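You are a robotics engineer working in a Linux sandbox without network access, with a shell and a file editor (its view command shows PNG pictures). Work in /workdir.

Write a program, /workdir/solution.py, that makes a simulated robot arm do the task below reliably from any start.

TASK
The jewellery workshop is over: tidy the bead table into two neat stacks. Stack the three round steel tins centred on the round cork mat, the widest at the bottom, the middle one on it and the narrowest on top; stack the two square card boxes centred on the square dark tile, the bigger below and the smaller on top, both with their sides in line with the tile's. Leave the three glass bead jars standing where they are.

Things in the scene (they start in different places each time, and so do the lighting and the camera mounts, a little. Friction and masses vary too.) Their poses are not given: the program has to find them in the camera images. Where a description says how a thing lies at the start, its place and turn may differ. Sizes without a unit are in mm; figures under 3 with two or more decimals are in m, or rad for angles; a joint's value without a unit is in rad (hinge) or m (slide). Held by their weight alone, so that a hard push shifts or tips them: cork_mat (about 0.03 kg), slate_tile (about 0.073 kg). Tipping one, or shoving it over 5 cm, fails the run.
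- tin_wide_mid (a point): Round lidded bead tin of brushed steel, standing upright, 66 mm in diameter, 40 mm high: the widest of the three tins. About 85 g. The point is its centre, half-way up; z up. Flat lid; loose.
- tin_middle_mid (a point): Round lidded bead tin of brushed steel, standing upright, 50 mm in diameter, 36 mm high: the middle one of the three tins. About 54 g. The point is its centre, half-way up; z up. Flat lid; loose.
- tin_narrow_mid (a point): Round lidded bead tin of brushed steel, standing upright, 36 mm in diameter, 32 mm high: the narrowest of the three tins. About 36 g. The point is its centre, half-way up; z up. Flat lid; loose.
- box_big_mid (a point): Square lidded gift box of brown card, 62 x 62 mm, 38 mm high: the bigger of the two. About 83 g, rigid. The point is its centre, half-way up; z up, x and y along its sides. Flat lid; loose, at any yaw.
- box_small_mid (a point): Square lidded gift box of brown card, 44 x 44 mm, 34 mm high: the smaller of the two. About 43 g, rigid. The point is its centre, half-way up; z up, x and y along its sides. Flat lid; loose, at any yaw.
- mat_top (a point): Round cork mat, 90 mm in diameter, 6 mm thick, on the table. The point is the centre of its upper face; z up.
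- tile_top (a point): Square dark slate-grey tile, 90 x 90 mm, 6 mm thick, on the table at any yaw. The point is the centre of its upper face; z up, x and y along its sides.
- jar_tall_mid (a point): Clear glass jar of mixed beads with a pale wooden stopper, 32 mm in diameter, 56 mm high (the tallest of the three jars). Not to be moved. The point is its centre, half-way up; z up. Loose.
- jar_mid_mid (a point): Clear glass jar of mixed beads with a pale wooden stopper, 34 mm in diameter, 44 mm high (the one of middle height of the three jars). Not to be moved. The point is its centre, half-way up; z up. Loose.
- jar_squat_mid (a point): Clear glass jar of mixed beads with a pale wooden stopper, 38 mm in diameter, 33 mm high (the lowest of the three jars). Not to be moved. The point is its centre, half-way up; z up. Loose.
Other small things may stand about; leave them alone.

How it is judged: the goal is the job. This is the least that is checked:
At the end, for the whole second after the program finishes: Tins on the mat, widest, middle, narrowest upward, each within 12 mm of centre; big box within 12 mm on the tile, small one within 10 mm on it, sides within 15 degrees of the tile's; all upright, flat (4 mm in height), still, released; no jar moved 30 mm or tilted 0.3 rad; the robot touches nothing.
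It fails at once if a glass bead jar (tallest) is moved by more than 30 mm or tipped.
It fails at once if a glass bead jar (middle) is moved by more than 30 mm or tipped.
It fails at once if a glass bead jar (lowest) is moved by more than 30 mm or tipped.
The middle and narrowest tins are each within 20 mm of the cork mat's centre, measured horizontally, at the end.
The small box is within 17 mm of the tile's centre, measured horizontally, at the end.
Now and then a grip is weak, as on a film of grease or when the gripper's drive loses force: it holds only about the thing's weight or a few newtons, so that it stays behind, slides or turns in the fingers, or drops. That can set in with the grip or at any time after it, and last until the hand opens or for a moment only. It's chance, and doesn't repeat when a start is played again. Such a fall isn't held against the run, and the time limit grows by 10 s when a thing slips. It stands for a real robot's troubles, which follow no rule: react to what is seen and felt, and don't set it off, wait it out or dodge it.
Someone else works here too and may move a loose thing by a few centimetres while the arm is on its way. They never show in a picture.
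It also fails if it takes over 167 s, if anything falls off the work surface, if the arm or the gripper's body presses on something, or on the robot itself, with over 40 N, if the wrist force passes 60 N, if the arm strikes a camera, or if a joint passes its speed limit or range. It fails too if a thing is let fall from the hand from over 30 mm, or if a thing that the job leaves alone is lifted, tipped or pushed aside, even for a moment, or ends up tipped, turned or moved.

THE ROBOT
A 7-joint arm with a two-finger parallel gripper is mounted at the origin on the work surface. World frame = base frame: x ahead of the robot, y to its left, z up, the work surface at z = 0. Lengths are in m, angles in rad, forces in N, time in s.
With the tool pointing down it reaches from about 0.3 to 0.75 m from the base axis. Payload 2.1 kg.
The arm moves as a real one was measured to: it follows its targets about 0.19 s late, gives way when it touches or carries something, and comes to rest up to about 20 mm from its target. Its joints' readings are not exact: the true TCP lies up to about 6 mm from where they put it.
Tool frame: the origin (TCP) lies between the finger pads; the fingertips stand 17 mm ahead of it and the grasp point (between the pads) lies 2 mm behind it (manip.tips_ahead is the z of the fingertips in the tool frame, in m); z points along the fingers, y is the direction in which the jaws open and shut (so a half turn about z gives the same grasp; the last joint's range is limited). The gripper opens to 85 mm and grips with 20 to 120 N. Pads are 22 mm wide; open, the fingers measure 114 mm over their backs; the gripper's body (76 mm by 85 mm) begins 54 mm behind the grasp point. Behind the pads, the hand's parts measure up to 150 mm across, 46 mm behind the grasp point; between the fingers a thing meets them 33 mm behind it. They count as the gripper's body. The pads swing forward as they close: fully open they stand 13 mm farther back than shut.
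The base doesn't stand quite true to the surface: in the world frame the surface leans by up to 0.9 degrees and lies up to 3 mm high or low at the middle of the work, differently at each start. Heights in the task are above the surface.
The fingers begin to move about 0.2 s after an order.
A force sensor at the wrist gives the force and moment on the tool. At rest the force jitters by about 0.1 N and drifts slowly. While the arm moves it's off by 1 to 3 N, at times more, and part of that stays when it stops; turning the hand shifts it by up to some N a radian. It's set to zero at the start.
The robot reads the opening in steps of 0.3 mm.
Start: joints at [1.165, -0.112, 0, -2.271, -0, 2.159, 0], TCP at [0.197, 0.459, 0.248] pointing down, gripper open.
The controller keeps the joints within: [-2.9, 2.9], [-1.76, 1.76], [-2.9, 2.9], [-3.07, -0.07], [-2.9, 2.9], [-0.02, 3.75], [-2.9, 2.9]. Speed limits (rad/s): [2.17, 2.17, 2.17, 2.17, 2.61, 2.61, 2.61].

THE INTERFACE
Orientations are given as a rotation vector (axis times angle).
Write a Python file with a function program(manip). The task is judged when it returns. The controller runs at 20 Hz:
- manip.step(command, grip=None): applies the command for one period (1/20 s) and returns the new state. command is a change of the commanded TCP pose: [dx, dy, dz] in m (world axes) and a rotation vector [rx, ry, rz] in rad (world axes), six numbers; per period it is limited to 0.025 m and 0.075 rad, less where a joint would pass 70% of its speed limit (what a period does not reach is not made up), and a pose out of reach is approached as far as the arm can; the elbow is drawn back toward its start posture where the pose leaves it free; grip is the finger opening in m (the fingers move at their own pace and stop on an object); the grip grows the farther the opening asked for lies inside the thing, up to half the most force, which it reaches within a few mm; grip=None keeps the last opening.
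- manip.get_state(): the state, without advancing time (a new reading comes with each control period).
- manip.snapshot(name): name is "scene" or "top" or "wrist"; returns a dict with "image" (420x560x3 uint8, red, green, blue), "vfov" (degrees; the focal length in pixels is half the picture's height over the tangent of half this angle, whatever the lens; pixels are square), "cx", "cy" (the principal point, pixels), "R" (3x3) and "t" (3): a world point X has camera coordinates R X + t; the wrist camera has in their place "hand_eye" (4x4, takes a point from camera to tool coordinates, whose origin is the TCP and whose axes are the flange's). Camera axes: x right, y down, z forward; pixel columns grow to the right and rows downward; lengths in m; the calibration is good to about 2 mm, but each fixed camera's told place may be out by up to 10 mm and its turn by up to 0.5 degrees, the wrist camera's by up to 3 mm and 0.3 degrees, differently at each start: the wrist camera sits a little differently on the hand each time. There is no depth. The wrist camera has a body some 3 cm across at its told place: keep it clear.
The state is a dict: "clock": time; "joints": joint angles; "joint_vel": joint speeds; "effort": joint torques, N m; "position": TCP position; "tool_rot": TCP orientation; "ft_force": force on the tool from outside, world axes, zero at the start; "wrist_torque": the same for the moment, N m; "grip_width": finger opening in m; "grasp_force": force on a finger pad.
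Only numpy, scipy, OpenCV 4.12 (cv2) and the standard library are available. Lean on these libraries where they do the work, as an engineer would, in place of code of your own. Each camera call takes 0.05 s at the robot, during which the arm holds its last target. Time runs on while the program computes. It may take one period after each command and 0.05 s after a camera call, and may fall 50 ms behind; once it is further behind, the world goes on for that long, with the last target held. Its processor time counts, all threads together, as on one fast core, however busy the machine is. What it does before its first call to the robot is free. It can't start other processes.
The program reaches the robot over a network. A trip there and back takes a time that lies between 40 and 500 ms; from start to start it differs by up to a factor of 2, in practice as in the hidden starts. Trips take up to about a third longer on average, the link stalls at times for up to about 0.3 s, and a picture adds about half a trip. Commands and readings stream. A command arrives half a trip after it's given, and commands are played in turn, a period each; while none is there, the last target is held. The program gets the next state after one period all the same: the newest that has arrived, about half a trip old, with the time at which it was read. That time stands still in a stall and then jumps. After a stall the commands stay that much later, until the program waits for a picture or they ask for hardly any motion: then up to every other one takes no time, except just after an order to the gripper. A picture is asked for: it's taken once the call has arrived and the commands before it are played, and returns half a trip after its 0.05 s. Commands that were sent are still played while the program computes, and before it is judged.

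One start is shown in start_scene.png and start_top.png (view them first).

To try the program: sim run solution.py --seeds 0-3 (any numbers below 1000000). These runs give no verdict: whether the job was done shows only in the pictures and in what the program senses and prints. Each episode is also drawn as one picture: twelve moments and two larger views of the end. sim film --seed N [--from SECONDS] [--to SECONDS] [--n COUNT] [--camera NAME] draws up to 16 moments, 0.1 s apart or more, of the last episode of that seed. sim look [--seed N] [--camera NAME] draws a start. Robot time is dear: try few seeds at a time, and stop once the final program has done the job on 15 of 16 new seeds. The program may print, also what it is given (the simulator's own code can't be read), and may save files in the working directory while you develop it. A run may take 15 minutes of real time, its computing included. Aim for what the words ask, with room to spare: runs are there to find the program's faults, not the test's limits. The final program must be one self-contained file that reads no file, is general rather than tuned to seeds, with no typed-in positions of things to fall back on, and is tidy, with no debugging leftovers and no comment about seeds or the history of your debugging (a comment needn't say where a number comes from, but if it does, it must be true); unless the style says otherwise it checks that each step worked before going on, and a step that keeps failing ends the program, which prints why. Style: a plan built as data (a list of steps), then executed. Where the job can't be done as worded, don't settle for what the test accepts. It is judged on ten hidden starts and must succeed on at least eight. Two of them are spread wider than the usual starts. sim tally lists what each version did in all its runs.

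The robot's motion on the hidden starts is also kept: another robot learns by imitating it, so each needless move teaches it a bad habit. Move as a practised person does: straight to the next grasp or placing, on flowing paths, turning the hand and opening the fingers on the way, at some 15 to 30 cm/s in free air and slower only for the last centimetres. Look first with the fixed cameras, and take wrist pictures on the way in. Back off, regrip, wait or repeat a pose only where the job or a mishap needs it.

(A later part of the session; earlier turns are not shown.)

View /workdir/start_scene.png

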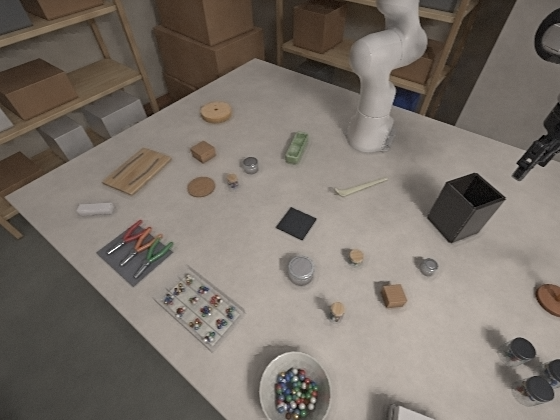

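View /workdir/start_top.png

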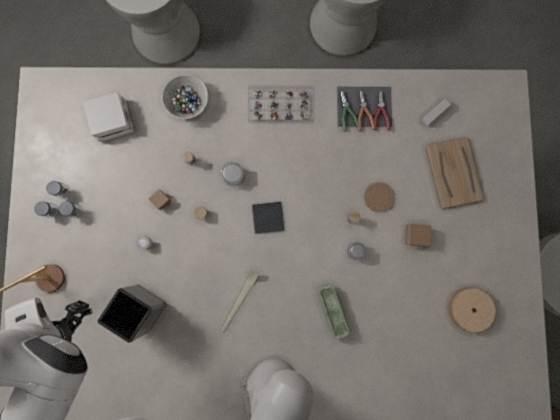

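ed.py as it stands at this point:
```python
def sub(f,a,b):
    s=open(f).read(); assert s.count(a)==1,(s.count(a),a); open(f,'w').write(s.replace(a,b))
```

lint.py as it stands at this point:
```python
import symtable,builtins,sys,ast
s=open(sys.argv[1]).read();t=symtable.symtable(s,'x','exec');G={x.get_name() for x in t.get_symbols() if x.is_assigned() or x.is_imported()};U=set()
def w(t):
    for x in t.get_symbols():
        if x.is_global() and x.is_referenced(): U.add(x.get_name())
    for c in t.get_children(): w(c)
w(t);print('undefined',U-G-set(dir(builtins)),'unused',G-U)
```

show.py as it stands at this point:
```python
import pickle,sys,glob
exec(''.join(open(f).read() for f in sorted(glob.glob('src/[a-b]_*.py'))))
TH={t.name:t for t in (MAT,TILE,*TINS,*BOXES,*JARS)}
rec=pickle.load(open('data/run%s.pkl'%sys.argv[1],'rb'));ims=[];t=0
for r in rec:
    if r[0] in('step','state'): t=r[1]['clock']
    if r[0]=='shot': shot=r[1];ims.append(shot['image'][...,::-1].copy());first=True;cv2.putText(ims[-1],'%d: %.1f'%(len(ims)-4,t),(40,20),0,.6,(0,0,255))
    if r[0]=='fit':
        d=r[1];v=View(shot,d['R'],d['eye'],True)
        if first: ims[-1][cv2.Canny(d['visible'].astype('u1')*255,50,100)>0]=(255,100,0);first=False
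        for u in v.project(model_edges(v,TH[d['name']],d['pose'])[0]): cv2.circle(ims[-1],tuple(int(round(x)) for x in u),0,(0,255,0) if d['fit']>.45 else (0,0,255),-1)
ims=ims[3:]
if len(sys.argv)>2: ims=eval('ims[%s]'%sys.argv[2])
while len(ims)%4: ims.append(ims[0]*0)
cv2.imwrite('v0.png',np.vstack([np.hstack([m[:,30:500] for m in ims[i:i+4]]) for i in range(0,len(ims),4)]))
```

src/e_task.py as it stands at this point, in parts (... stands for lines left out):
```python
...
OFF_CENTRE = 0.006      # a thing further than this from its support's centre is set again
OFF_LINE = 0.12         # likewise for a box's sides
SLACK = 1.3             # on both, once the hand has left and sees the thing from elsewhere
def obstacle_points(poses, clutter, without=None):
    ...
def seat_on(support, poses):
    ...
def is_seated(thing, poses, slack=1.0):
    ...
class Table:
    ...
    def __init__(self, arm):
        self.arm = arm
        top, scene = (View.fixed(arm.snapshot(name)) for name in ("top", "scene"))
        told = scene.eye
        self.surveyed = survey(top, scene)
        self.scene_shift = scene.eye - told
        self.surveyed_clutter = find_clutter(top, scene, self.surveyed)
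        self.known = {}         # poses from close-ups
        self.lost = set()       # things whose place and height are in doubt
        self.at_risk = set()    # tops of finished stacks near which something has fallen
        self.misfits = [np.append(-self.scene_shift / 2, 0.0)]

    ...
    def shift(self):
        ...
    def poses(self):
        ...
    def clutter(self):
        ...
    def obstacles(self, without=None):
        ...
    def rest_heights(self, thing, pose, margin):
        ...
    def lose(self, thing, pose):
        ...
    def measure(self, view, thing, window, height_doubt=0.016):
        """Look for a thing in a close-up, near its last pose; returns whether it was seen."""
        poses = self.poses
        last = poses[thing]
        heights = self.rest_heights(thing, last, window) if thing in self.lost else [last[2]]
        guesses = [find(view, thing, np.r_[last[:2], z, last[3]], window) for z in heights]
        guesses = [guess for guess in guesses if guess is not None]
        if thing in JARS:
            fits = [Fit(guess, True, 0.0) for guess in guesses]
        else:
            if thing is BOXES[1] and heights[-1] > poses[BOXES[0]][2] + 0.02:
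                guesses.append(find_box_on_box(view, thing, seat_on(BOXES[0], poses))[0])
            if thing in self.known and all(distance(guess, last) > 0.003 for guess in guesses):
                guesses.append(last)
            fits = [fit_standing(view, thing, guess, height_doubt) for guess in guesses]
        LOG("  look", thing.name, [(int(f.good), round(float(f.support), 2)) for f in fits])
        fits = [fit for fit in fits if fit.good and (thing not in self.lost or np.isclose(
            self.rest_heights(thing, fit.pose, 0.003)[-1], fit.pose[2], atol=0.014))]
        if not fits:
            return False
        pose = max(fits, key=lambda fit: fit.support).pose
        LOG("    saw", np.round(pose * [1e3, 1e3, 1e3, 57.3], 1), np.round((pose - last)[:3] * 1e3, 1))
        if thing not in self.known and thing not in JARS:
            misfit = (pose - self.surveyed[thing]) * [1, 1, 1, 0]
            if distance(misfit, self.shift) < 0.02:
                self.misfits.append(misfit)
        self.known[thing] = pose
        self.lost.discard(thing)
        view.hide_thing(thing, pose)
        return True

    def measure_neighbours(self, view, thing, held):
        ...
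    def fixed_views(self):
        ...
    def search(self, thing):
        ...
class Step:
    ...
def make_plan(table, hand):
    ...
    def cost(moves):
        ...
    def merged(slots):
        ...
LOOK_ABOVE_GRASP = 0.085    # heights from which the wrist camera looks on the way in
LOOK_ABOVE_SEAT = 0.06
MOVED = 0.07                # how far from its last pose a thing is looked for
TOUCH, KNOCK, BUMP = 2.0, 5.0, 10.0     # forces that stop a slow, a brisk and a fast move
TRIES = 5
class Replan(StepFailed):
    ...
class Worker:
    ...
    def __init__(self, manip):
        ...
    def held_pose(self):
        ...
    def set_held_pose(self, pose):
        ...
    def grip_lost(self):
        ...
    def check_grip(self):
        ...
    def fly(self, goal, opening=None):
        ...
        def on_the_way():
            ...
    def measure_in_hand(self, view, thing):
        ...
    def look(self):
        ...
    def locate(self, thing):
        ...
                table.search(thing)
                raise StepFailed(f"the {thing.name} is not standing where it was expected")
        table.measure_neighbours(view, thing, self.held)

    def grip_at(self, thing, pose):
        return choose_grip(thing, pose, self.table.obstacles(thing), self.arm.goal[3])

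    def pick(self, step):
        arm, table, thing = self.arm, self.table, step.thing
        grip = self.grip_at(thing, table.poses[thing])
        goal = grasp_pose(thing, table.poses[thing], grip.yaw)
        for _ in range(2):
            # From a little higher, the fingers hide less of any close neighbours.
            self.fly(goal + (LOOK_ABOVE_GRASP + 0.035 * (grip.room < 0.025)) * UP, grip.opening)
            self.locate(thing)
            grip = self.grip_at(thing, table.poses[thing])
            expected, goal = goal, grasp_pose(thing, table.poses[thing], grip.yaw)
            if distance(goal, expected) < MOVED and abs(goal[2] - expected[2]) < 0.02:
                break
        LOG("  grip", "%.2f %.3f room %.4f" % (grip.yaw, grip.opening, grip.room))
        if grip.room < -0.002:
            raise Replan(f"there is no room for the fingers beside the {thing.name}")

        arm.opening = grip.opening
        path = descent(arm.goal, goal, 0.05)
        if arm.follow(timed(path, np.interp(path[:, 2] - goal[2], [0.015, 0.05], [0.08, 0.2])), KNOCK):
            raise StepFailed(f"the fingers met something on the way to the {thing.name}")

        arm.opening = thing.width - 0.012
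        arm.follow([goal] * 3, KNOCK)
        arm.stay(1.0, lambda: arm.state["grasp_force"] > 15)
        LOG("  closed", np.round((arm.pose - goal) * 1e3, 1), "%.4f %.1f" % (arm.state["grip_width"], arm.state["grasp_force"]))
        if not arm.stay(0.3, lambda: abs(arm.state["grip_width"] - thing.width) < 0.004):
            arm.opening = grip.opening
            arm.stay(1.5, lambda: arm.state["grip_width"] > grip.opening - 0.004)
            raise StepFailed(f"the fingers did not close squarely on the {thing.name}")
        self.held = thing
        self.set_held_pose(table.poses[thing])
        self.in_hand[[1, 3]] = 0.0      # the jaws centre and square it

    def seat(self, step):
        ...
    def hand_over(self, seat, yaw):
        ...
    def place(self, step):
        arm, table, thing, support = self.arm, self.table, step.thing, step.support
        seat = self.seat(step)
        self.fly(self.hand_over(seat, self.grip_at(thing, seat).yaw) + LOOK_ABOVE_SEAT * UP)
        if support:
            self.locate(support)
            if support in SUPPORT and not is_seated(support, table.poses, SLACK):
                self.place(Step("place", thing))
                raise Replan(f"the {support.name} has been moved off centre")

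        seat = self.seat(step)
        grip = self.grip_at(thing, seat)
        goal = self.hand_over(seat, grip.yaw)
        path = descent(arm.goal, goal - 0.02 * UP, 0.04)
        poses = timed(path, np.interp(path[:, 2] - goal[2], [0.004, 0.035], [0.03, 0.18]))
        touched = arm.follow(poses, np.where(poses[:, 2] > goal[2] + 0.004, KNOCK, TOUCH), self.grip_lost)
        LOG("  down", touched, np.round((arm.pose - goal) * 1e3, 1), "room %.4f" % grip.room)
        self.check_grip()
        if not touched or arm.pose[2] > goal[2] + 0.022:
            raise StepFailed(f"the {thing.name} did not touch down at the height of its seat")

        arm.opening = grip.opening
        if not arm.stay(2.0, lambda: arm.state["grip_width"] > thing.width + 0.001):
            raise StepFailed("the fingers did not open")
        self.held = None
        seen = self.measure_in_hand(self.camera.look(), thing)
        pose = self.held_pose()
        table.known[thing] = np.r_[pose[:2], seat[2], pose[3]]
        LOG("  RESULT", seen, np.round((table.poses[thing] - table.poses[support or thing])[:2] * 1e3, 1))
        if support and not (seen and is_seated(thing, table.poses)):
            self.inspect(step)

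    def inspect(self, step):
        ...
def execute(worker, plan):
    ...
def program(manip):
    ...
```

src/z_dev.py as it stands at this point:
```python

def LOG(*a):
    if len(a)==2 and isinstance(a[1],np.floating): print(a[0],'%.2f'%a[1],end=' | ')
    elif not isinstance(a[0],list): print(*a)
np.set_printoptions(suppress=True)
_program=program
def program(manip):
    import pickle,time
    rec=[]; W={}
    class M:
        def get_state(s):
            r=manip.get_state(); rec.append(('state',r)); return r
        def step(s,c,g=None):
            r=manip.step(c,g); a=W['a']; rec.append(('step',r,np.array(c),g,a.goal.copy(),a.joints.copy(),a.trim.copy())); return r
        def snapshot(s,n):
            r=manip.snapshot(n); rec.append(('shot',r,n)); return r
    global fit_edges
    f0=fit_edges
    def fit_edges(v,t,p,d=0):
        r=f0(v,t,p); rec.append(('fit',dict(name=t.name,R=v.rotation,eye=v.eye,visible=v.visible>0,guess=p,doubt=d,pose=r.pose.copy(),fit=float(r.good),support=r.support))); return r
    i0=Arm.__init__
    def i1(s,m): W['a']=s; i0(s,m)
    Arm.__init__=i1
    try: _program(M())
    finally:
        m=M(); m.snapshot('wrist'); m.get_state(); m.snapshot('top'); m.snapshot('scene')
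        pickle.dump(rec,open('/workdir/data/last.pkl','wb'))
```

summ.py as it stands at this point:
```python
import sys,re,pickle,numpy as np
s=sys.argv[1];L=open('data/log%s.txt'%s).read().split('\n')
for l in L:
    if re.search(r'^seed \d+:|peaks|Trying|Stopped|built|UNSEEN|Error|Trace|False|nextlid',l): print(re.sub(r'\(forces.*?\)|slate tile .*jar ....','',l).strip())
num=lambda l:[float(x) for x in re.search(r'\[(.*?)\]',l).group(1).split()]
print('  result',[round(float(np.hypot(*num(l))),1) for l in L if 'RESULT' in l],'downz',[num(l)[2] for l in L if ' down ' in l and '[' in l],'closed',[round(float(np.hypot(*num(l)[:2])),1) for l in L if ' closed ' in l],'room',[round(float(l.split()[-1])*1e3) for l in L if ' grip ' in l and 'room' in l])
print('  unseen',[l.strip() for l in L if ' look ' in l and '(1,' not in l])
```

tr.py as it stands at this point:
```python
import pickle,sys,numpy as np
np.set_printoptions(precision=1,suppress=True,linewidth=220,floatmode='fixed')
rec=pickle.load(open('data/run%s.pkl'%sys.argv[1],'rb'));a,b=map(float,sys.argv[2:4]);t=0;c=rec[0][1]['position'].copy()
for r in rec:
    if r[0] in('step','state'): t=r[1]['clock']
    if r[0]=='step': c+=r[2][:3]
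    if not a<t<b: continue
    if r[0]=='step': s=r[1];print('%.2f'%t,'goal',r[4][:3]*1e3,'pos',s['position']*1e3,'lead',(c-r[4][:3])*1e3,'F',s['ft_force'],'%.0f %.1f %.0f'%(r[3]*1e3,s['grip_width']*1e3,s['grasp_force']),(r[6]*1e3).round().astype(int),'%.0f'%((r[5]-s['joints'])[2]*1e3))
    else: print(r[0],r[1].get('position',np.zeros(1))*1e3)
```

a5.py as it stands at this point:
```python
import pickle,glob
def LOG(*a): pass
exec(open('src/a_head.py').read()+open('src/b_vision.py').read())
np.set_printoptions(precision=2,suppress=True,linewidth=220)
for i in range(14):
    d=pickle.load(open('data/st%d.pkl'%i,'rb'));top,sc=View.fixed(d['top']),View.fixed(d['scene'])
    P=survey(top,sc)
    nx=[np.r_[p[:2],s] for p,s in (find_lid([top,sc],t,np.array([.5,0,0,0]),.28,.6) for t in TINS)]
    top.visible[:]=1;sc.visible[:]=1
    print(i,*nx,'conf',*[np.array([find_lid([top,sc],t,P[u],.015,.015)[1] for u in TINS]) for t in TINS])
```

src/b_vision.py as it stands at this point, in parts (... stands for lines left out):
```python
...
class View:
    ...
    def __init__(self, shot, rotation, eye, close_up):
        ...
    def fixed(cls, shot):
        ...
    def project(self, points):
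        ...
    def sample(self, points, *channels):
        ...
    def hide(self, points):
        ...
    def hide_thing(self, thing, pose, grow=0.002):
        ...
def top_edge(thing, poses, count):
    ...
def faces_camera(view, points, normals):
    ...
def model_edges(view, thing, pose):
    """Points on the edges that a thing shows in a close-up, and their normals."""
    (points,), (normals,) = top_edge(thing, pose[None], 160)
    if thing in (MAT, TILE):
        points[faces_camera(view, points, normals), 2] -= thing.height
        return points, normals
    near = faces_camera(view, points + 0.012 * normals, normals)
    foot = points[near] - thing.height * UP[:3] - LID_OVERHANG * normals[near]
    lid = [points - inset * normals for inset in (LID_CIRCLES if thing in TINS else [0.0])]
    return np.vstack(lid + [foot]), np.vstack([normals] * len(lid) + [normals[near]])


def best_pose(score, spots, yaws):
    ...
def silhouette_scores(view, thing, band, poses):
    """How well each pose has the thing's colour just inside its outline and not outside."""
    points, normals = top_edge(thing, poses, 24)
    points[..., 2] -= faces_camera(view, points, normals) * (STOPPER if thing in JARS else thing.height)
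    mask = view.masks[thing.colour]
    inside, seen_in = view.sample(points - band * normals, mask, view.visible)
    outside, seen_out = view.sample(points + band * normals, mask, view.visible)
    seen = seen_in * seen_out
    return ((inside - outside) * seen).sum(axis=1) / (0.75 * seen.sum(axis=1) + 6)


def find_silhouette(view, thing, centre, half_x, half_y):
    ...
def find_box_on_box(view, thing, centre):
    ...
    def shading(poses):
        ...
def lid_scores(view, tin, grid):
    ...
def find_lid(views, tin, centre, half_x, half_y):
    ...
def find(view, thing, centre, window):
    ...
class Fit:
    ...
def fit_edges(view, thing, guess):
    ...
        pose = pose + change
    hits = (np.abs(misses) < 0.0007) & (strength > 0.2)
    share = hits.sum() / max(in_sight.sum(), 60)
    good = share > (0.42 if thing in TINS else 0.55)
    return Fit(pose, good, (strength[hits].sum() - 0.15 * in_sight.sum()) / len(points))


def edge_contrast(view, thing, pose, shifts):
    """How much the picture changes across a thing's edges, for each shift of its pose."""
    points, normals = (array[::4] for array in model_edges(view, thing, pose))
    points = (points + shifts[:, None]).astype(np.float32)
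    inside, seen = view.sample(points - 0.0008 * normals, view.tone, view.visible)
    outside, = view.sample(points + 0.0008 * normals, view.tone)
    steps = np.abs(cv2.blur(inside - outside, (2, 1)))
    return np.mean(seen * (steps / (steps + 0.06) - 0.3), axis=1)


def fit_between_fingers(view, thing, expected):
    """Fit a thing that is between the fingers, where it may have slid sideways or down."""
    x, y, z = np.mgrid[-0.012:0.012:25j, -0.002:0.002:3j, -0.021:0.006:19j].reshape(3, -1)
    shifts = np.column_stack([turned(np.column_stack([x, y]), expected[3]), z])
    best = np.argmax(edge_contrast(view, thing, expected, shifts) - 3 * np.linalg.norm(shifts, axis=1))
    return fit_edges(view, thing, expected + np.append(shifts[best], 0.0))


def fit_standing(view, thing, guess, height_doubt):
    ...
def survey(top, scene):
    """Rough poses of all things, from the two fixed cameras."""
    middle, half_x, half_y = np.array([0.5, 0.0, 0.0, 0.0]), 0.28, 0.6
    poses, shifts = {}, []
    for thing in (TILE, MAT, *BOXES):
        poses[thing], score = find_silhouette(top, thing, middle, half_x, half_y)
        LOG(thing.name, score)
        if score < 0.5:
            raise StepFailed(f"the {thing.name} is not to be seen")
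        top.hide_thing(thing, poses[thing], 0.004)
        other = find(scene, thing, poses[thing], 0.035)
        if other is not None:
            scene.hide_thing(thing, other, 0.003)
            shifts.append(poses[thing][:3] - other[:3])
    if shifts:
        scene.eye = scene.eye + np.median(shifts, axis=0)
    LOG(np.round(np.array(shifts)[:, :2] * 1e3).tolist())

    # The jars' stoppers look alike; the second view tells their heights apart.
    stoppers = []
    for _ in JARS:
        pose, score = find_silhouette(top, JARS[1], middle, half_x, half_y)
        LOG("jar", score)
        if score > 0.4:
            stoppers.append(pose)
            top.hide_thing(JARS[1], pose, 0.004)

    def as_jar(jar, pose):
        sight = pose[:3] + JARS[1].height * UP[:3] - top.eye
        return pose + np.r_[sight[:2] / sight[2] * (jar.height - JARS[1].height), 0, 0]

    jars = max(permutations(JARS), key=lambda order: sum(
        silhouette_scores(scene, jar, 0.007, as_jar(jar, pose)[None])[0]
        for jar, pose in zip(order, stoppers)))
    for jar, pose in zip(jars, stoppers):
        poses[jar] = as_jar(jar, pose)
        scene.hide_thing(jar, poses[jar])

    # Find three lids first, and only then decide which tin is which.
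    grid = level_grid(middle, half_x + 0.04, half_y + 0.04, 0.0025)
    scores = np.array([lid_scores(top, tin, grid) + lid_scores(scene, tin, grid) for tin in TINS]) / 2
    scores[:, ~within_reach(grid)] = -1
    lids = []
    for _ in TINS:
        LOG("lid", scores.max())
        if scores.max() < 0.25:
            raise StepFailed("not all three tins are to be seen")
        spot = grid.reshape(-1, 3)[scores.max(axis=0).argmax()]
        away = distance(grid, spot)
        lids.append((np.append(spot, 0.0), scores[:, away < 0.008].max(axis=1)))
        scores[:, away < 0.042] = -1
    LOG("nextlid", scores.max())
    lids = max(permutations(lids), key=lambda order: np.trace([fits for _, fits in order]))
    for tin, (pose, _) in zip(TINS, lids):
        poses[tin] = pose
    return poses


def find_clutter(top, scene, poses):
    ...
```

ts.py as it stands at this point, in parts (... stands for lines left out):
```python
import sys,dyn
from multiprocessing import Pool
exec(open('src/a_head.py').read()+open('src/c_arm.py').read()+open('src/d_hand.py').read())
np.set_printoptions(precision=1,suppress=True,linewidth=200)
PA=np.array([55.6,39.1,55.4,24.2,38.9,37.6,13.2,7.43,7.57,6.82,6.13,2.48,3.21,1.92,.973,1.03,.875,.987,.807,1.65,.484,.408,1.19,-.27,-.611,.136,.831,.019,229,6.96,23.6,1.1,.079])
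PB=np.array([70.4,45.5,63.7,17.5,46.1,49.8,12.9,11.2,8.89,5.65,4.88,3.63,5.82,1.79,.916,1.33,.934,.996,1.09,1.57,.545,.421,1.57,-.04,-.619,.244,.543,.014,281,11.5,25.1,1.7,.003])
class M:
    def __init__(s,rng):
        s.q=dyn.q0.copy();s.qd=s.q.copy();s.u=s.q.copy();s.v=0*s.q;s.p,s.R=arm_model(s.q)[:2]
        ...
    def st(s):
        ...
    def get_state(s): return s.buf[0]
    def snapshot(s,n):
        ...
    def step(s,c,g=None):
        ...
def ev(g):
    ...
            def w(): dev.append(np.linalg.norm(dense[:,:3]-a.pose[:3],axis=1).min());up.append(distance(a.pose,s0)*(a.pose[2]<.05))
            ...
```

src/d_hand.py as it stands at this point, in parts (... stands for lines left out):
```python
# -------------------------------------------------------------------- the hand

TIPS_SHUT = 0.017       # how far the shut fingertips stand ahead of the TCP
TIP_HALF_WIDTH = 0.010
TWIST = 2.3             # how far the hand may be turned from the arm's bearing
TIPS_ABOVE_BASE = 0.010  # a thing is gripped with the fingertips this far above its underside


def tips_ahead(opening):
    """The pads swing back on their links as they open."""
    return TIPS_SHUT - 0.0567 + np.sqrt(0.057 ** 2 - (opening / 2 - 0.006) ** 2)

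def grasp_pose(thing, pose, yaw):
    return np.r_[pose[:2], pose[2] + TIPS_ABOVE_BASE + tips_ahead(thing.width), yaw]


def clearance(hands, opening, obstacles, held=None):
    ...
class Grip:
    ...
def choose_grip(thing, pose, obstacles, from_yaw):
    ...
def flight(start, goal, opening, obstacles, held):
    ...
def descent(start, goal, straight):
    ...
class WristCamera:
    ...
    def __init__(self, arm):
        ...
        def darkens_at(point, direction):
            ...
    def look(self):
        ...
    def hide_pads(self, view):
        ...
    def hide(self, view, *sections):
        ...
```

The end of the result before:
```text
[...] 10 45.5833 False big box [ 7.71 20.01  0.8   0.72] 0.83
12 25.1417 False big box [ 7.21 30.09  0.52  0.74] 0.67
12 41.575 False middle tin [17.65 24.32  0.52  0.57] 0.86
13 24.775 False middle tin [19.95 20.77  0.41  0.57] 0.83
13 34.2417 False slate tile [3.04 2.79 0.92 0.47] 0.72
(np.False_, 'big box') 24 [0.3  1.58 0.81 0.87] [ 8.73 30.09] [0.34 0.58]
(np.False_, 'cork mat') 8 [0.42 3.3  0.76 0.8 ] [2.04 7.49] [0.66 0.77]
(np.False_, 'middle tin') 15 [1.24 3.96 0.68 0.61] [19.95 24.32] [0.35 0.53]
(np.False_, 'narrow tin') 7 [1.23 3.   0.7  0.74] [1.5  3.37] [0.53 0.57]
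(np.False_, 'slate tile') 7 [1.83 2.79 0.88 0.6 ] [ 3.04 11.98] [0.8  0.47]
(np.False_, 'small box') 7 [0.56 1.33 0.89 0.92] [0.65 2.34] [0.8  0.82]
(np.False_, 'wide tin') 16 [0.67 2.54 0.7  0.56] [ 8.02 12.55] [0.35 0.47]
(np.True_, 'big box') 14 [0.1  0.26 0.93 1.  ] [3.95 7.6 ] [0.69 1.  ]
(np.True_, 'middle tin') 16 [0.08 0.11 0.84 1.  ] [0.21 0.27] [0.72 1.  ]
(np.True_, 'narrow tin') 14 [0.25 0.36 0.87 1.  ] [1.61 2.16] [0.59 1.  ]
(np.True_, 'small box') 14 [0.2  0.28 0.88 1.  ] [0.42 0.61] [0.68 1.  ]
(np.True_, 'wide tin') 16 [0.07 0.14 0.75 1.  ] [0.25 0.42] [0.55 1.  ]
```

```bash
cd /workdir; python3 - <<'E'
from ed import sub
f='src/e_task.py'
sub(f,'''        pose = self.held_pose()
        table.known[thing] = np.r_[pose[:2], seat[2], pose[3]]
''','''        table.known[thing] = self.held_pose()
        table.put_down.add(thing)
''')
sub(f,"        self.lost = set() ","        self.put_down = set()   # things whose height has been felt\n        self.lost = set() ")
sub(f,"        heights = self.rest_heights(thing, last, window) if thing in self.lost else [last[2]]\n","""        heights = self.rest_heights(thing, last, window) if thing in self.lost else [last[2]]
        if thing in self.put_down - self.lost:
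            height_doubt = 0.004
""")
sub(f,"max(fits, key=lambda fit: fit.support).pose","max(fits, key=lambda fit: fit.support + 0.04 * (distance(fit.pose, last) < 0.005)).pose")
sub('src/z_dev.py',"        pickle.dump(rec,open('/workdir/data/last.pkl','wb'))","        key='%.7f'%abs(rec[1][1]['t'][1]); print('KEY',key); pickle.dump(rec,open('/workdir/data/k%s.pkl'%key,'wb'))")
E
cat > run.sh <<'E'
cat src/[a-e]_*.py src/z_dev.py $2 > dev.py; python3 lint.py dev.py | grep -q "undefined set()" || { python3 lint.py dev.py; exit; }
sim run dev.py --seeds $1 > data/all.txt
python3 - <<'P'
import re,os
for part in re.split(r'(?m)^(?=seed \d+:)',open('data/all.txt').read())[1:]:
    s=re.match(r'seed (\d+)',part).group(1);open('data/log%s.txt'%s,'w').write(part);k=re.search(r'KEY (\S+)',part)
    if k: os.rename('data/k%s.pkl'%k.group(1),'data/run%s.pkl'%s)
    os.system('python3 summ.py '+s)
P
E
time bash run.sh 20-23
cat > spd.py <<'E'
import pickle,sys,numpy as np,cv2
ims=[]
for s in sys.argv[1:]:
    rec=pickle.load(open('data/run%s.pkl'%s,'rb'));S={r[1]['clock']:r[1] for r in rec if r[0] in('step','state')};t=np.array(sorted(S));P=np.array([S[x]['position'] for x in t])
    v=np.linalg.norm(np.diff(P,axis=0),axis=1)/np.diff(t);I=np.full((330,1900,3),255,'u1')
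    for y,c in ((np.r_[v,0]*1000,(0,0,255)),(P[:,2]*1000,(255,0,0)),(np.array([S[x]['grasp_force'] for x in t]),(0,150,0))): cv2.polylines(I,[np.c_[t*30,320-y].astype('i4')],False,c)
    cv2.polylines(I,[np.c_[1750-P[:,1]*300,320-P[:,0]*300].astype('i4')],False,0);ims.append(I);print(s,'still %.1f of %.1f'%(np.diff(t)[v<.01].sum(),t[-1]))
cv2.imwrite('v1.png',np.vstack(ims))
E
python3 spd.py 20 21 22 23
```

View /workdir/v1.png

```text
seed 20: ran (50.47 s, 0.57 s of it while the program computed)
peaks : {'wrist_N': 8.77, 'joint_speed': 0.34}; upsets: ['tin_wide was moved 26 mm at 2.5 s']
| lid 0.64 | lid 0.63 | lid 0.57 | nextlid 0.25 | handeye [0.4 0.  2.2]
Both stacks are built.
  result [0.6, 2.8, 10.7, 1.3, 1.7] downz [-1.0, 2.2, -0.7, -0.9, -2.2] closed [1.8, 0.9, 0.2, 1.4, 0.9] room [11, 39, 22, 23, 37]
  unseen []
seed 21: ran (48.55 s, 0.46 s of it while the program computed)
peaks : {'wrist_N': 9.37, 'joint_speed': 0.37}
| lid 0.78 | lid 0.59 | lid 0.47 | nextlid 0.28 | handeye [1.2 0.  1.9]
held [ -1.1   0.  -21.    0. ] [-1.2 -0.1  6.2  0. ] False 0.09
HELD UNSEEN
Both stacks are built.
  result [0.4, 1.1, 1.1, 1.6, 1.3] downz [0.6, -8.2, -1.7, -0.8, -1.5] closed [2.0, 1.3, 0.9, 0.9, 1.4] room [53, 52, 100, 39, 53]
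  unseen []
seed 22: ran (46.5 s, 0.61 s of it while the program computed)
peaks : {'wrist_N': 9.46, 'joint_speed': 0.47}
| lid 0.63 | lid 0.61 | lid 0.58 | nextlid 0.28 | handeye [-1.   0.3  0.2]
Both stacks are built.
  result [1.0, 2.5, 1.2, 3.7, 1.3] downz [-0.2, -0.4, 0.3, 0.5, -0.7] closed [1.9, 0.9, 1.4, 0.8, 1.7] room [81, 27, 67, 30, 71]
  unseen []
seed 23: ran (47.43 s, 0.66 s of it while the program computed)
peaks : {'wrist_N': 9.04, 'joint_speed': 0.48}; upsets: ['tin_wide was moved 27 mm at 2.1 s']
| lid 0.85 | lid 0.78 | lid 0.61 | nextlid 0.32 | handeye [-0.3  0.3  3.8]
Both stacks are built.
  result [1.1, 1.3, 0.4, 1.2, 0.1] downz [-1.0, -0.7, 3.2, 2.1, 4.1] closed [0.4, 0.6, 1.4, 0.7, 1.7] room [78, 26, 19, 100, 38]
  unseen []
20 still 14.6 of 48.8
21 still 15.2 of 46.8
22 still 16.1 of 44.7
23 still 16.5 of 45.6

real	1m1.885s
user	0m1.177s
sys	0m0.091s
```

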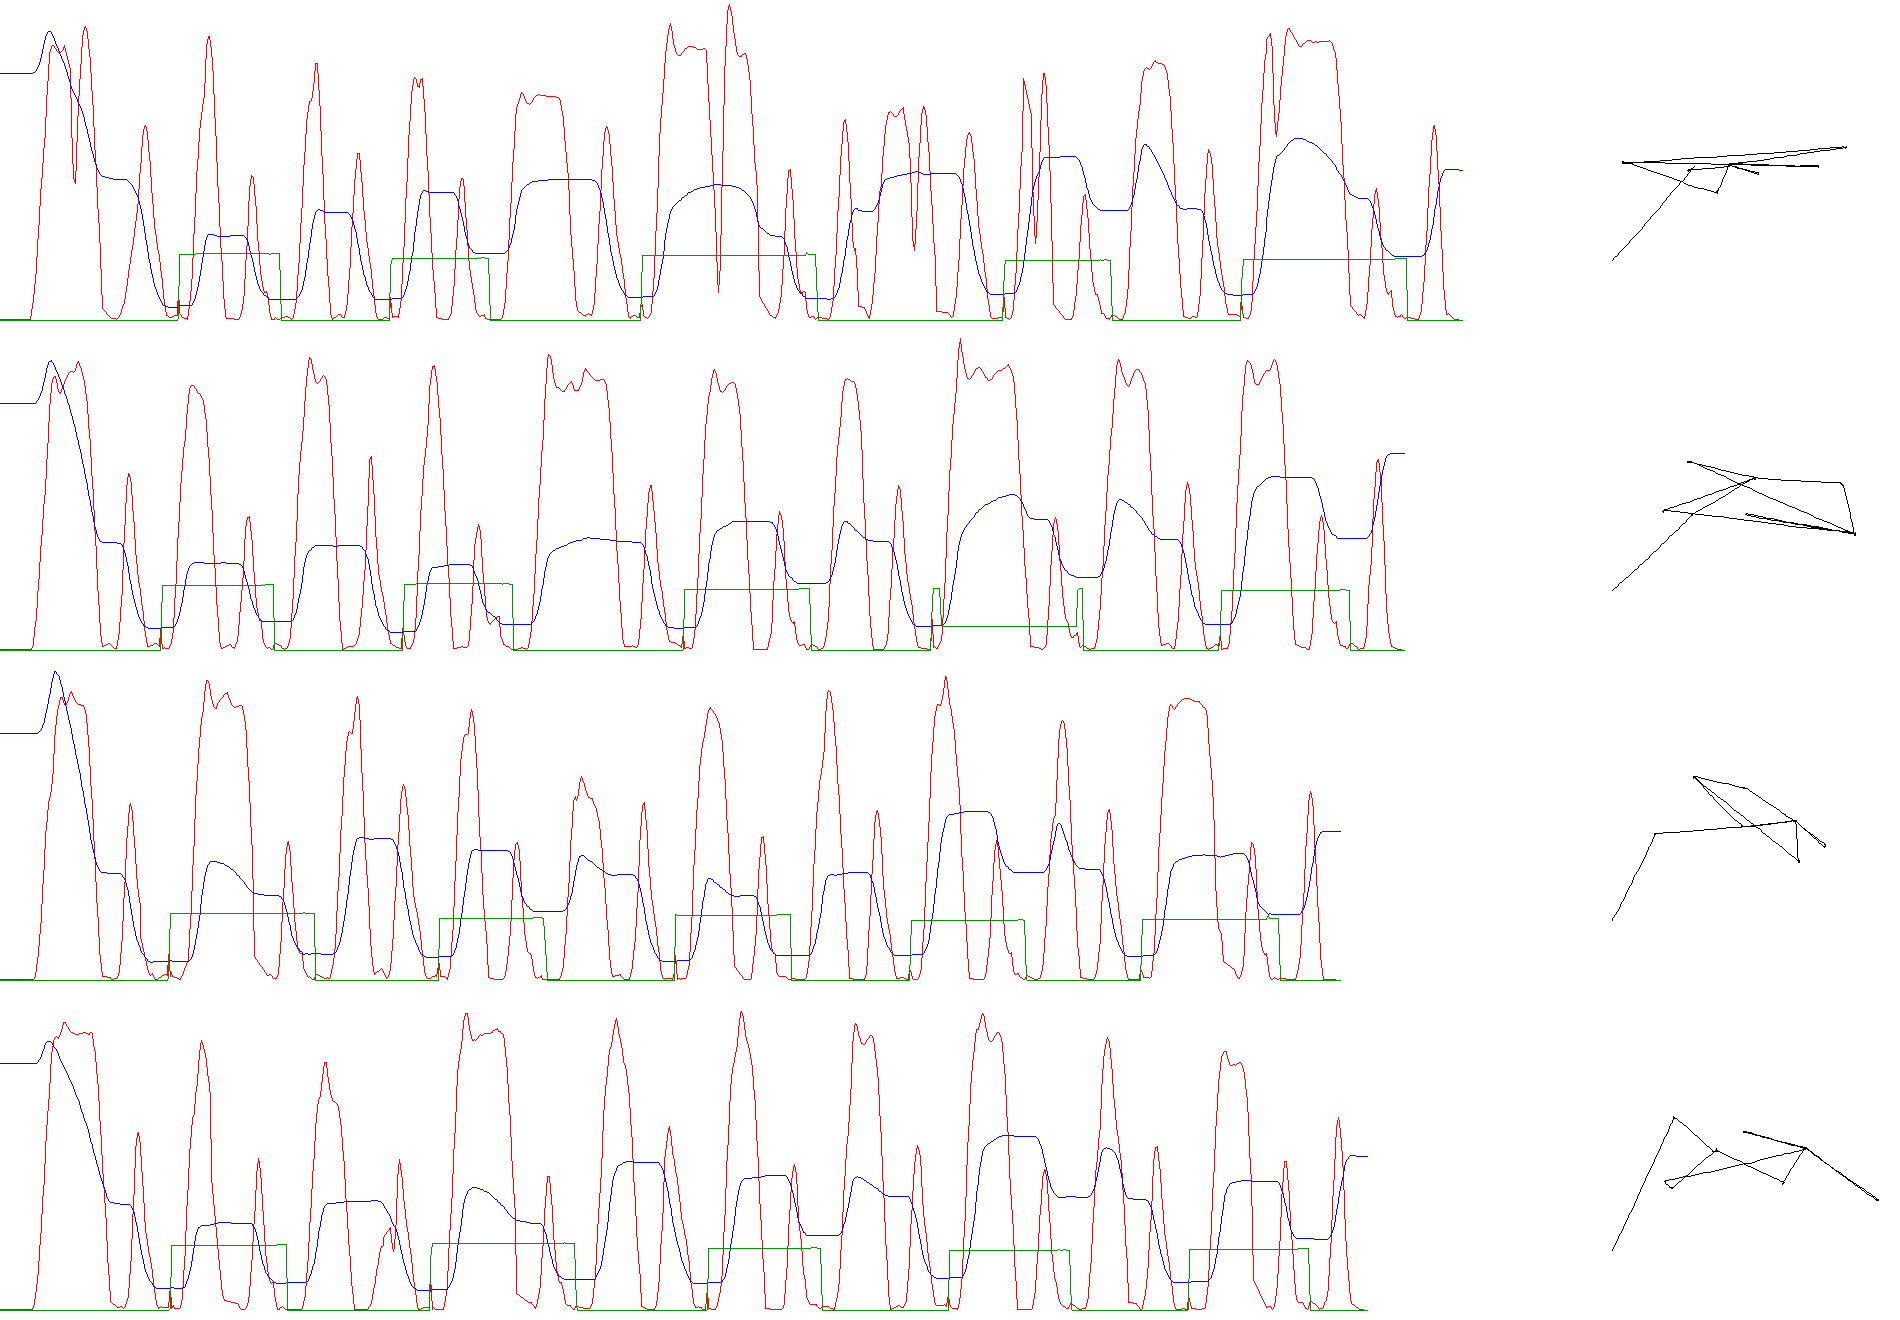

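```bash
cd /workdir; grep -B14 -A5 -E "RESULT.*10\.|RESULT.* -?[789]\." data/log20.txt; grep -B9 -A9 "HELD UNSEEN" data/log21.txt; python3 show.py 20 6:10; mv v0.png a.png; python3 show.py 21 0:8; python3 -c "
import cv2,numpy as np;cv2.imwrite('v0.png',np.vstack([cv2.imread('a.png'),cv2.imread('v0.png')]))"; grep -h -A1 " place " data/log2[0-3].txt | grep -v '^--' | paste - - | sort -k3,4 | cut -c1-140
```

View /workdir/v0.png

```text
      RESULT True [-0.   2.8]
    16.5 pick big box
      look big box [(1, 0.57)]
        saw [ 574.3 -317.9    2.1   31.2] [-2.4  2.2  2.6]
      look small box [(1, 0.32)]
        saw [ 512.7 -227.1    2.2   63.5] [-1.3  2.5  2.7]
      grip 0.55 0.085 room 0.0221
      closed [ 0.1 -0.2 -0.7  3.6] 0.0610 65.0
    21.4 place big box
      held [ -0.    0.  -20.8   0. ] [-0.4  0.3  2.8 14.9] True 0.31
      look slate tile [(1, 0.23)]
        saw [524.7 422.3  -2.   72.6] [ 3.9 -2.6 -1.5]
      down True [ 0.6 -1.2 -0.7 -3.9] room 0.1000
      held [ -0.5   0.3 -18.   14.9] [-10.5  -0.5   0.2 -11.5] True 0.32
      RESULT True [ -2.  -10.5]
      look big box [(1, 0.62), (1, 0.36)]
        saw [526.7 423.2   1.9  72.5] [ 4.1 11.4 -1.4]
    28.8 pick narrow tin
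      look narrow tin [(1, 0.2)]
        saw [425.5 108.7  -0.7  -0. ] [ 0.9 -2.2 -0.2]
      held [ -1.   -0.2 -22.2  -0.1] [-0.7  0.1  0.5  9.3] True 0.36
      RESULT True [0.3 0.2]
    9.4 pick wide tin
      look wide tin [(1, 0.26)]
        saw [ 551.8 -308.3   -2.6   -0. ] [-4.4 -5.  -2.3]
      grip 1.44 0.085 room 0.0523
      closed [0.8 1.  0.5 3.1] 0.0646 65.9
    13.5 place wide tin
      held [ -1.1   0.  -21.    0. ] [-1.2 -0.1  6.2  0. ] False 0.09
      HELD UNSEEN
      look cork mat [(1, 0.25)]
        saw [ 386.5 -349.6    6.9    0. ] [-1.   0.5  7.2]
      down True [-0.5 -0.6 -8.2 -1.7] room 0.1000
      held [ -1.1   0.  -21.    0. ] [ 0.4 -0.4  4.7  0. ] True 0.23
      RESULT True [ 0.8 -0.8]
    17.4 pick small box
      look small box [(1, 0.51)]
        saw [463.3 288.4  -2.2  32.3] [-1.6 -0.6 -1.5]
      grip 0.56 0.070 room 0.1000
    21.4 place big box	      held [ -0.    0.  -20.8   0. ] [-0.4  0.3  2.8 14.9] True 0.31
    22.5 place big box	      held [ -1.4   0.  -22.1   0. ] [-0.9 -0.   1.   1.9] True 0.30
    5.4 place big box	      held [ -1.9   0.  -23.1   0. ] [ 0.9 -0.2  0.9 -0.1] True 0.29
    5.7 place big box	      held [  0.3   0.  -22.5   0. ] [-0.2 -0.1  2.9  0.7] True 0.24
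    13.0 place middle tin	      held [  0.7   0.  -24.8   0. ] [ 0.4 -0.4  2.1 -0. ] True 0.40
    14.7 place middle tin	      held [ -0.1   0.  -25.6   0. ] [1.6 0.1 2.2 0. ] True 0.37
    23.6 place middle tin	      held [ -0.9   0.  -24.9   0. ] [-0.  -0.2  1.1  0. ] True 0.41
    31.1 place middle tin	      held [  0.2   0.  -23.5   0. ] [ 0.6 -0.1 -1.4  0. ] True 0.32
    30.4 place narrow tin	      held [  0.2   0.  -28.1   0. ] [0.1 0.  1.2 0. ] True 0.39
    31.7 place narrow tin	      held [ -0.6   0.  -27.1   0. ] [ 1.2 -0.1 -0.5  0. ] True 0.44
    33.5 place narrow tin	      held [ -1.3   0.  -26.3   0. ] [-0.9  0.  -1.   0. ] True 0.27
    40.7 place narrow tin	      held [ -0.9   0.  -26.2   0. ] [-0.4 -0.2  0.5  0. ] True 0.30
    22.8 place small box	      held [ -0.3   0.  -24.6   0. ] [ 0.4 -0.4  1.2 -2. ] True 0.40
    38.1 place small box	      held [ -1.2   0.  -25.8   0. ] [0.4 0.1 0.8 7.6] True 0.37
    39.7 place small box	      held [ -1.4   0.  -25.3   0. ] [-1.9  0.2  0.7  8. ] True 0.40
    41.4 place small box	      held [ -0.1   0.  -24.2   0. ] [-0.9 -0.   0.7  9.1] True 0.34
    13.5 place wide tin	      held [ -1.1   0.  -21.    0. ] [-1.2 -0.1  6.2  0. ] False 0.09
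    14.4 place wide tin	      held [  0.2   0.  -20.2   0. ] [-1.7  0.1  0.5  0. ] True 0.34
    5.7 place wide tin	      held [ -1.9   0.  -22.9   0. ] [ 0.5  0.2  2.2 -0. ] True 0.32
    6.0 place wide tin	      held [ -1.    0.  -21.7   0. ] [-0.4 -0.3  5.6 -0. ] True 0.21
```

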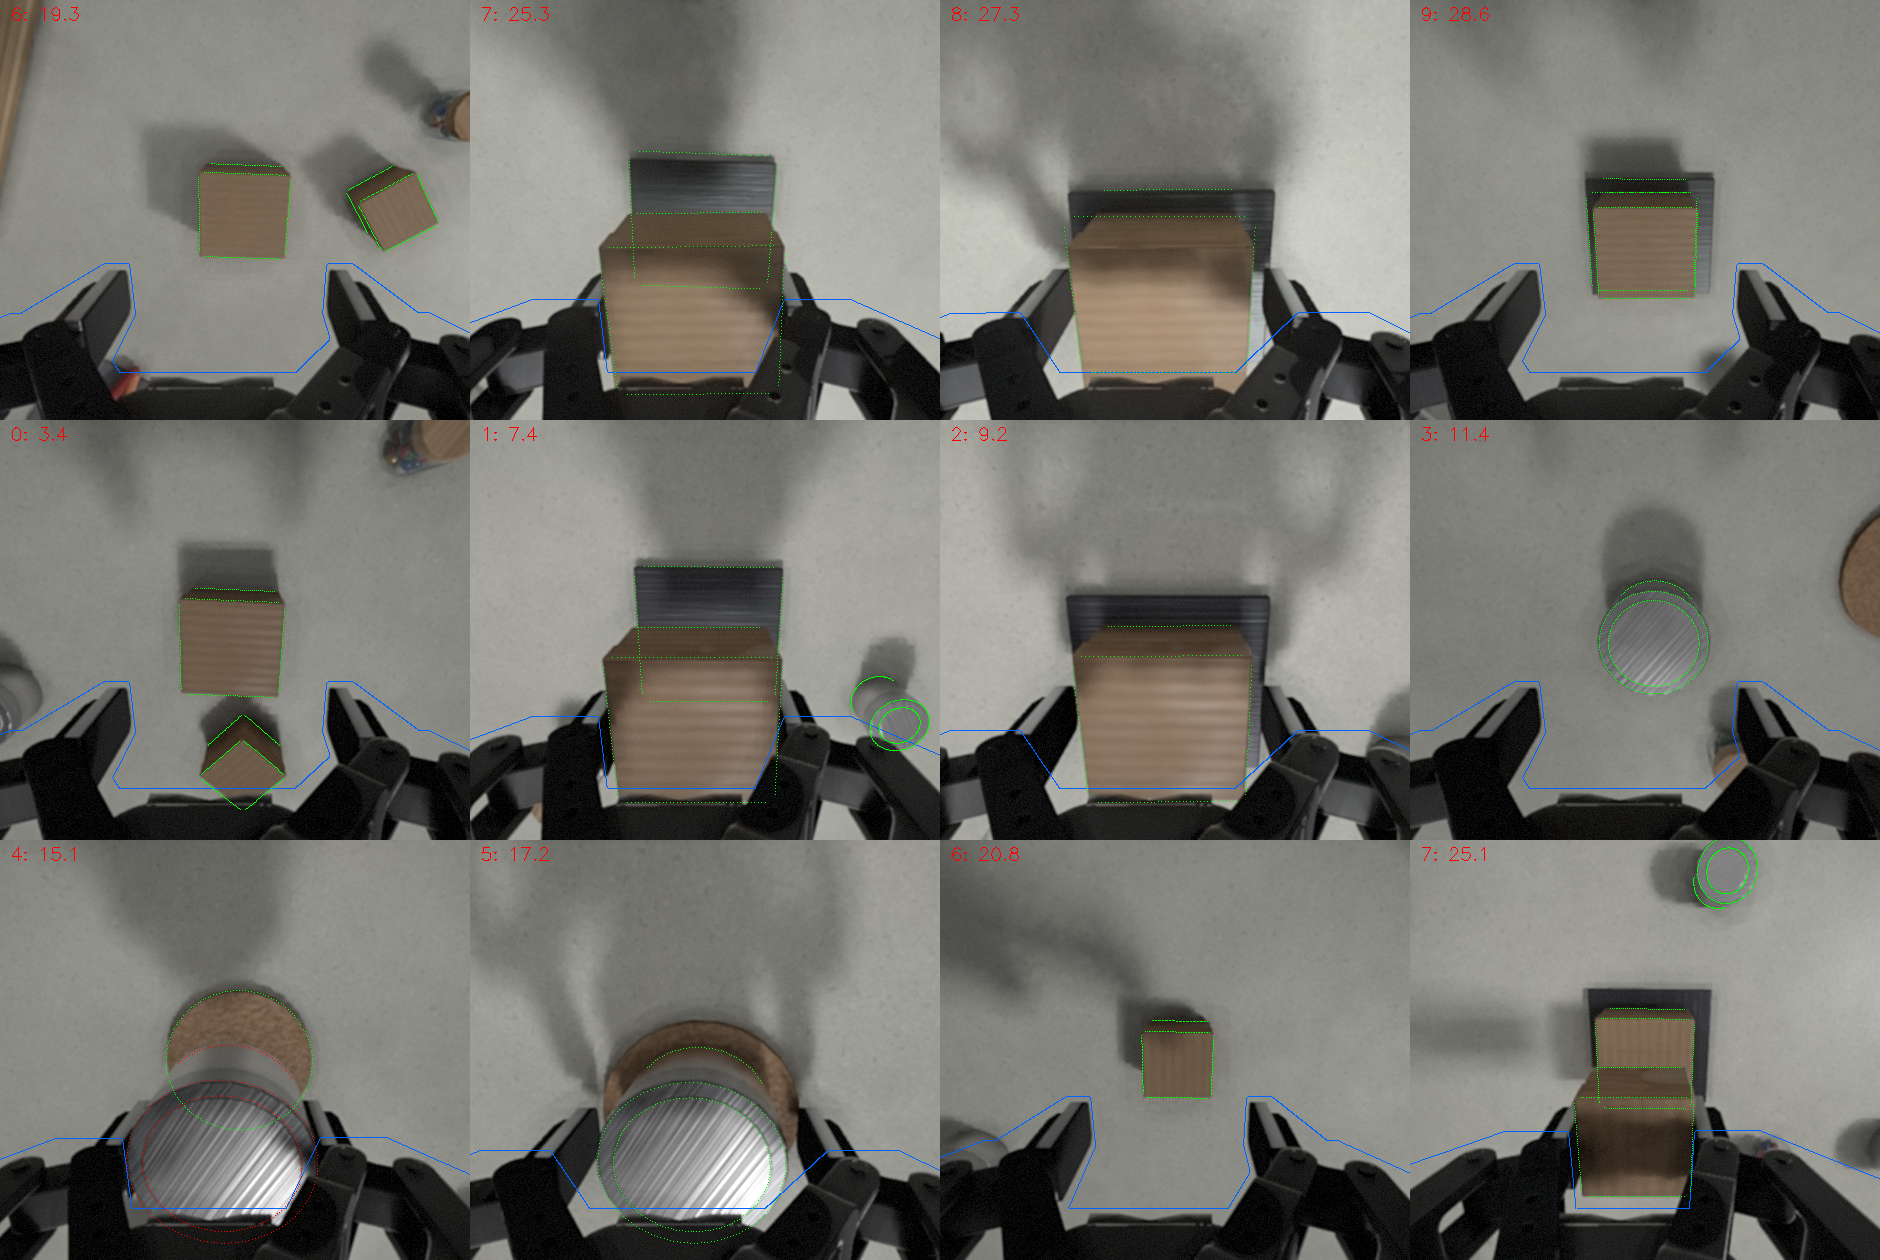

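```bash
cd /workdir; python3 - <<'E'
from ed import sub
f='src/b_vision.py'
sub(f,"def edge_contrast(view, thing, pose, shifts):","def edge_contrast(view, thing, pose, shifts, band=0.0008):")
sub(f,"points - 0.0008 * normals","points - band * normals");sub(f,"points + 0.0008 * normals","points + band * normals")
sub(f,'''    return np.mean(seen * (steps / (steps + 0.06) - 0.3), axis=1)
''','''    faint = 0.2 if thing in (MAT, TILE) else 0.06
    return np.mean(seen * (steps / (steps + faint) - 0.3), axis=1)


def find_by_edges(view, thing, pose):
    """Rough pose by the edges alone, for when glare or shadow spoils a silhouette."""
    shifts = level_grid(np.zeros(3), 0.024, 0.024, 0.002).reshape(-1, 3)
    return pose + np.append(shifts[edge_contrast(view, thing, pose, shifts, 0.0025).argmax()], 0.0)
''')
sub(f,'''    best = np.argmax(edge_contrast(view, thing, expected, shifts) - 3 * np.linalg.norm(shifts, axis=1))
    return fit_edges(view, thing, expected + np.append(shifts[best], 0.0))
''','''    scores = edge_contrast(view, thing, expected, shifts) - 3 * np.linalg.norm(shifts, axis=1)
    slid = (np.abs(x) > 0.004) | (z < -0.005)
    firm, slipped = (fit_edges(view, thing, expected + np.append(shifts[part][scores[part].argmax()], 0.0))
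                     for part in (~slid, slid))
    return slipped if slipped.support > firm.support + 0.08 else firm
''')
sub(f,"-0.021:0.006:19j","-0.021:0.0075:20j")
sub(f,'''        if score < 0.5:
            raise StepFailed(f"the {thing.name} is not to be seen")
''','''        if score < 0.55:
            poses[thing], score = find_silhouette(scene, thing, middle, half_x, half_y)
        if score < 0.5:
            raise StepFailed(f"the {thing.name} is not to be seen")
''')
f='src/e_task.py'
sub(f,"            if thing in self.known and all(","            if thing in (MAT, TILE):\n                guesses.append(find_by_edges(view, thing, last))\n            elif thing in self.known and all(")
s=open(f).read()
a=s.index("        arm.opening = grip.opening\n        path = descent");b=s.index("        arm.stay(1.0")
s=s[:a]+'''        def close_on_arrival():
            if arm.goal[2] < goal[2] + 0.002:   # the fingers are slow to start
                arm.opening = thing.width - SQUEEZE

        arm.opening = grip.opening
        path = descent(arm.goal, goal, 0.05)
        poses = timed(path, np.interp(path[:, 2] - goal[2], [0.015, 0.05], [0.08, 0.2]))
        if arm.follow(np.vstack([poses, [goal] * 2]), KNOCK, close_on_arrival):
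            self.let_go(grip.opening)
            raise StepFailed(f"the fingers met something on the way to the {thing.name}")
'''+s[b:]
s=s.replace('''            arm.opening = grip.opening
            arm.stay(1.5, lambda: arm.state["grip_width"] > grip.opening - 0.004)
''','''            self.let_go(grip.opening)
''').replace('''    def pick(self''','''    def let_go(self, opening):
        self.arm.opening = opening
        self.arm.stay(1.5, lambda: self.arm.state["grip_width"] > opening - 0.004)

    def pick(self''').replace("TRIES = 5","SQUEEZE = 0.012             # how far inside a thing the fingers are sent\nTRIES = 5")
open(f,'w').write(s)
f='src/d_hand.py'
s=open(f).read();a=s.index("TIPS_ABOVE_BASE = ");s=s[:a]+s[s.index("\n",a)+1:]
s=s.replace("    return np.r_[pose[:2], pose[2] + TIPS_ABOVE_BASE",'    """The hand pose that has the pads on the upper two thirds of a thing."""\n    return np.r_[pose[:2], pose[2] + thing.height / 3').replace("TIPS_ABOVE_BASE","held.height / 3")
open(f,'w').write(s)
sub('src/c_arm.py',"np.clip(np.arange(-2 * PERIOD, times[-1] + 5 * PERIOD, PERIOD), 0, times[-1])","np.minimum(np.arange(0, times[-1] + 4.5 * PERIOD, PERIOD), times[-1])")
E
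cat > inj.py <<'E'

_p2=program
def program(manip):
    S=dict(n=0,was=False,k=0,left=0,shots=0,ks=0)
    MODE={1:('t',3),3:('t',28),5:('s',8),7:('t',14),8:('s',14)} if manip.snapshot('top')['t'][2]*1e5%2<1 else {1:('t',30),3:('s',3),5:('t',24),7:('s',10),9:('t',36)}
    class M:
        get_state=staticmethod(manip.get_state)
        def snapshot(s,n): S['shots']+=1;S['ks']=0; return manip.snapshot(n)
        def step(s,c,g=None):
            st=manip.get_state();on=st['grasp_force']>15
            if on and not S['was']: S.update(n=S['n']+1,k=0,shots=0,w=st['grip_width'])
            S['was']=on;S['k']+=1;S['ks']+=1;m=MODE.get(S['n'])
            if on and m and (m[0]=='t' and S['k']==m[1] or m[0]=='s' and S['shots']==1 and S['ks']==m[1]): S['left']=4;print('INJECT Trying',m,st['clock'],st['position'].round(3))
            if S['left']: S['left']-=1;g=S['w']+.004
            return manip.step(c,g)
    _p2(M())
E
time bash run.sh 24-26 inj.py
```

```text
seed 24: ran (52.43 s, 0.62 s of it while the program computed)
peaks : {'wrist_N': 21.31, 'joint_speed': 0.5}; upsets: ['tin_wide was moved 35 mm at 3.2 s']
| lid 0.79 | lid 0.74 | lid 0.71 | nextlid 0.27 | handeye [ 2.6 -2.3  0.2]
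INJECT Trying ('s', 3) 17.7917 [0.593 0.233 0.087]
Trying again: the big box did not touch down at the height of its seat.
Trying again: the big box slipped from the fingers.
Trying again: the hand met something on its way.
INJECT Trying ('t', 24) 22.65 [0.543 0.004 0.119]
Trying again: the middle tin slipped from the fingers.
INJECT Trying ('s', 10) 38.5833 [0.596 0.236 0.117]
Both stacks are built.
  result [1.4, 0.6, 2.0, 2.9] downz [-7.8, 33.6, -3.0, 1.1, -5.9] closed [1.7, 0.8, 1.2, 0.9, 0.7, 0.5] room [30, 40, 38, 21, 60, 70]
  unseen []
seed 25: ran (22.46 s, 0.49 s of it while the program computed)
peaks : {'wrist_N': 24.01, 'joint_speed': 0.4}
| lid 0.68 | lid 0.63 | lid 0.58 | nextlid 0.24 | handeye [-1.2 -2.2  1.5]
INJECT Trying ('t', 30) 7.825 [ 0.52  -0.023  0.125]
Trying again: the big box slipped from the fingers.
Trying again: the big box did not touch down at the height of its seat.
Trying again: the big box did not touch down at the height of its seat.
Trying again: the big box did not touch down at the height of its seat.
Stopped: a place step failed 5 times; the hand met something on its way.
  result [] downz [22.2, 22.7, 26.2] closed [1.2, 0.9] room [17, 22]
  unseen []
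seed 26: ran (85.08 s, 2.88 s of it while the program computed)
peaks : {'wrist_N': 24.06, 'joint_speed': 0.48}
| lid 0.80 | lid 0.67 | lid 0.61 | nextlid 0.33 | handeye [-2.1 -0.8  2.1]
INJECT Trying ('t', 30) 6.8667 [0.519 0.125 0.099]
Trying again: the wide tin slipped from the fingers.
INJECT Trying ('s', 3) 20.1083 [ 0.524 -0.078  0.128]
Trying again: the middle tin did not touch down at the height of its seat.
Trying again: the middle tin slipped from the fingers.
Trying again: the hand met something on its way.
INJECT Trying ('t', 24) 25.2333 [ 0.606 -0.147  0.107]
Trying again: the big box slipped from the fingers.
Trying again: the big box has been moved off centre.
INJECT Trying ('s', 10) 43.2667 [ 0.526 -0.065  0.168]
Trying again: the narrow tin slipped from the fingers.
INJECT Trying ('t', 36) 57.2917 [0.657 0.032 0.126]
Trying again: the small box slipped from the fingers.
Trying again: the narrow tin is not standing where it was expected.
Trying again: the narrow tin is not standing where it was expected.
Trying again: the narrow tin is not standing where it was expected.
Trying again: the narrow tin is not standing where it was expected.
Stopped: a pick step failed 5 times; the narrow tin is not standing where it was expected.
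  result [2.5, 0.0, 1.9, 3.1] downz [3.1, 25.2, 0.2, -6.8, 2.4] closed [0.9, 1.0, 1.1, 0.6, 1.2, 0.1, 1.6, 0.1, 1.1] room [51, 34, 33, 55, 97, 26, 26, 97, 73]
  unseen ['look narrow tin [(0, -0.14)]', 'look narrow tin [(0, -0.14)]', 'look narrow tin [(0, 0.02), (0, 0.01), (0, -0.04), (0, 0.04), (0, -0.14)]', 'look narrow tin [(0, 0.03), (0, -0.01), (0, -0.04), (0, 0.05), (0, 0.04), (0, 0.08), (0, 0.08), (0, -0.15)]', 'look narrow tin [(0, 0.03), (0, 0.03)]', 'look narrow tin [(0, -0.01), (0, -0.04)]', 'look narrow tin [(0, -0.05), (0, -0.03)]', 'look narrow tin [(0, -0.03), (0, 0.02)]']

real	2m1.624s
user	0m1.000s
sys	0m0.093s
```

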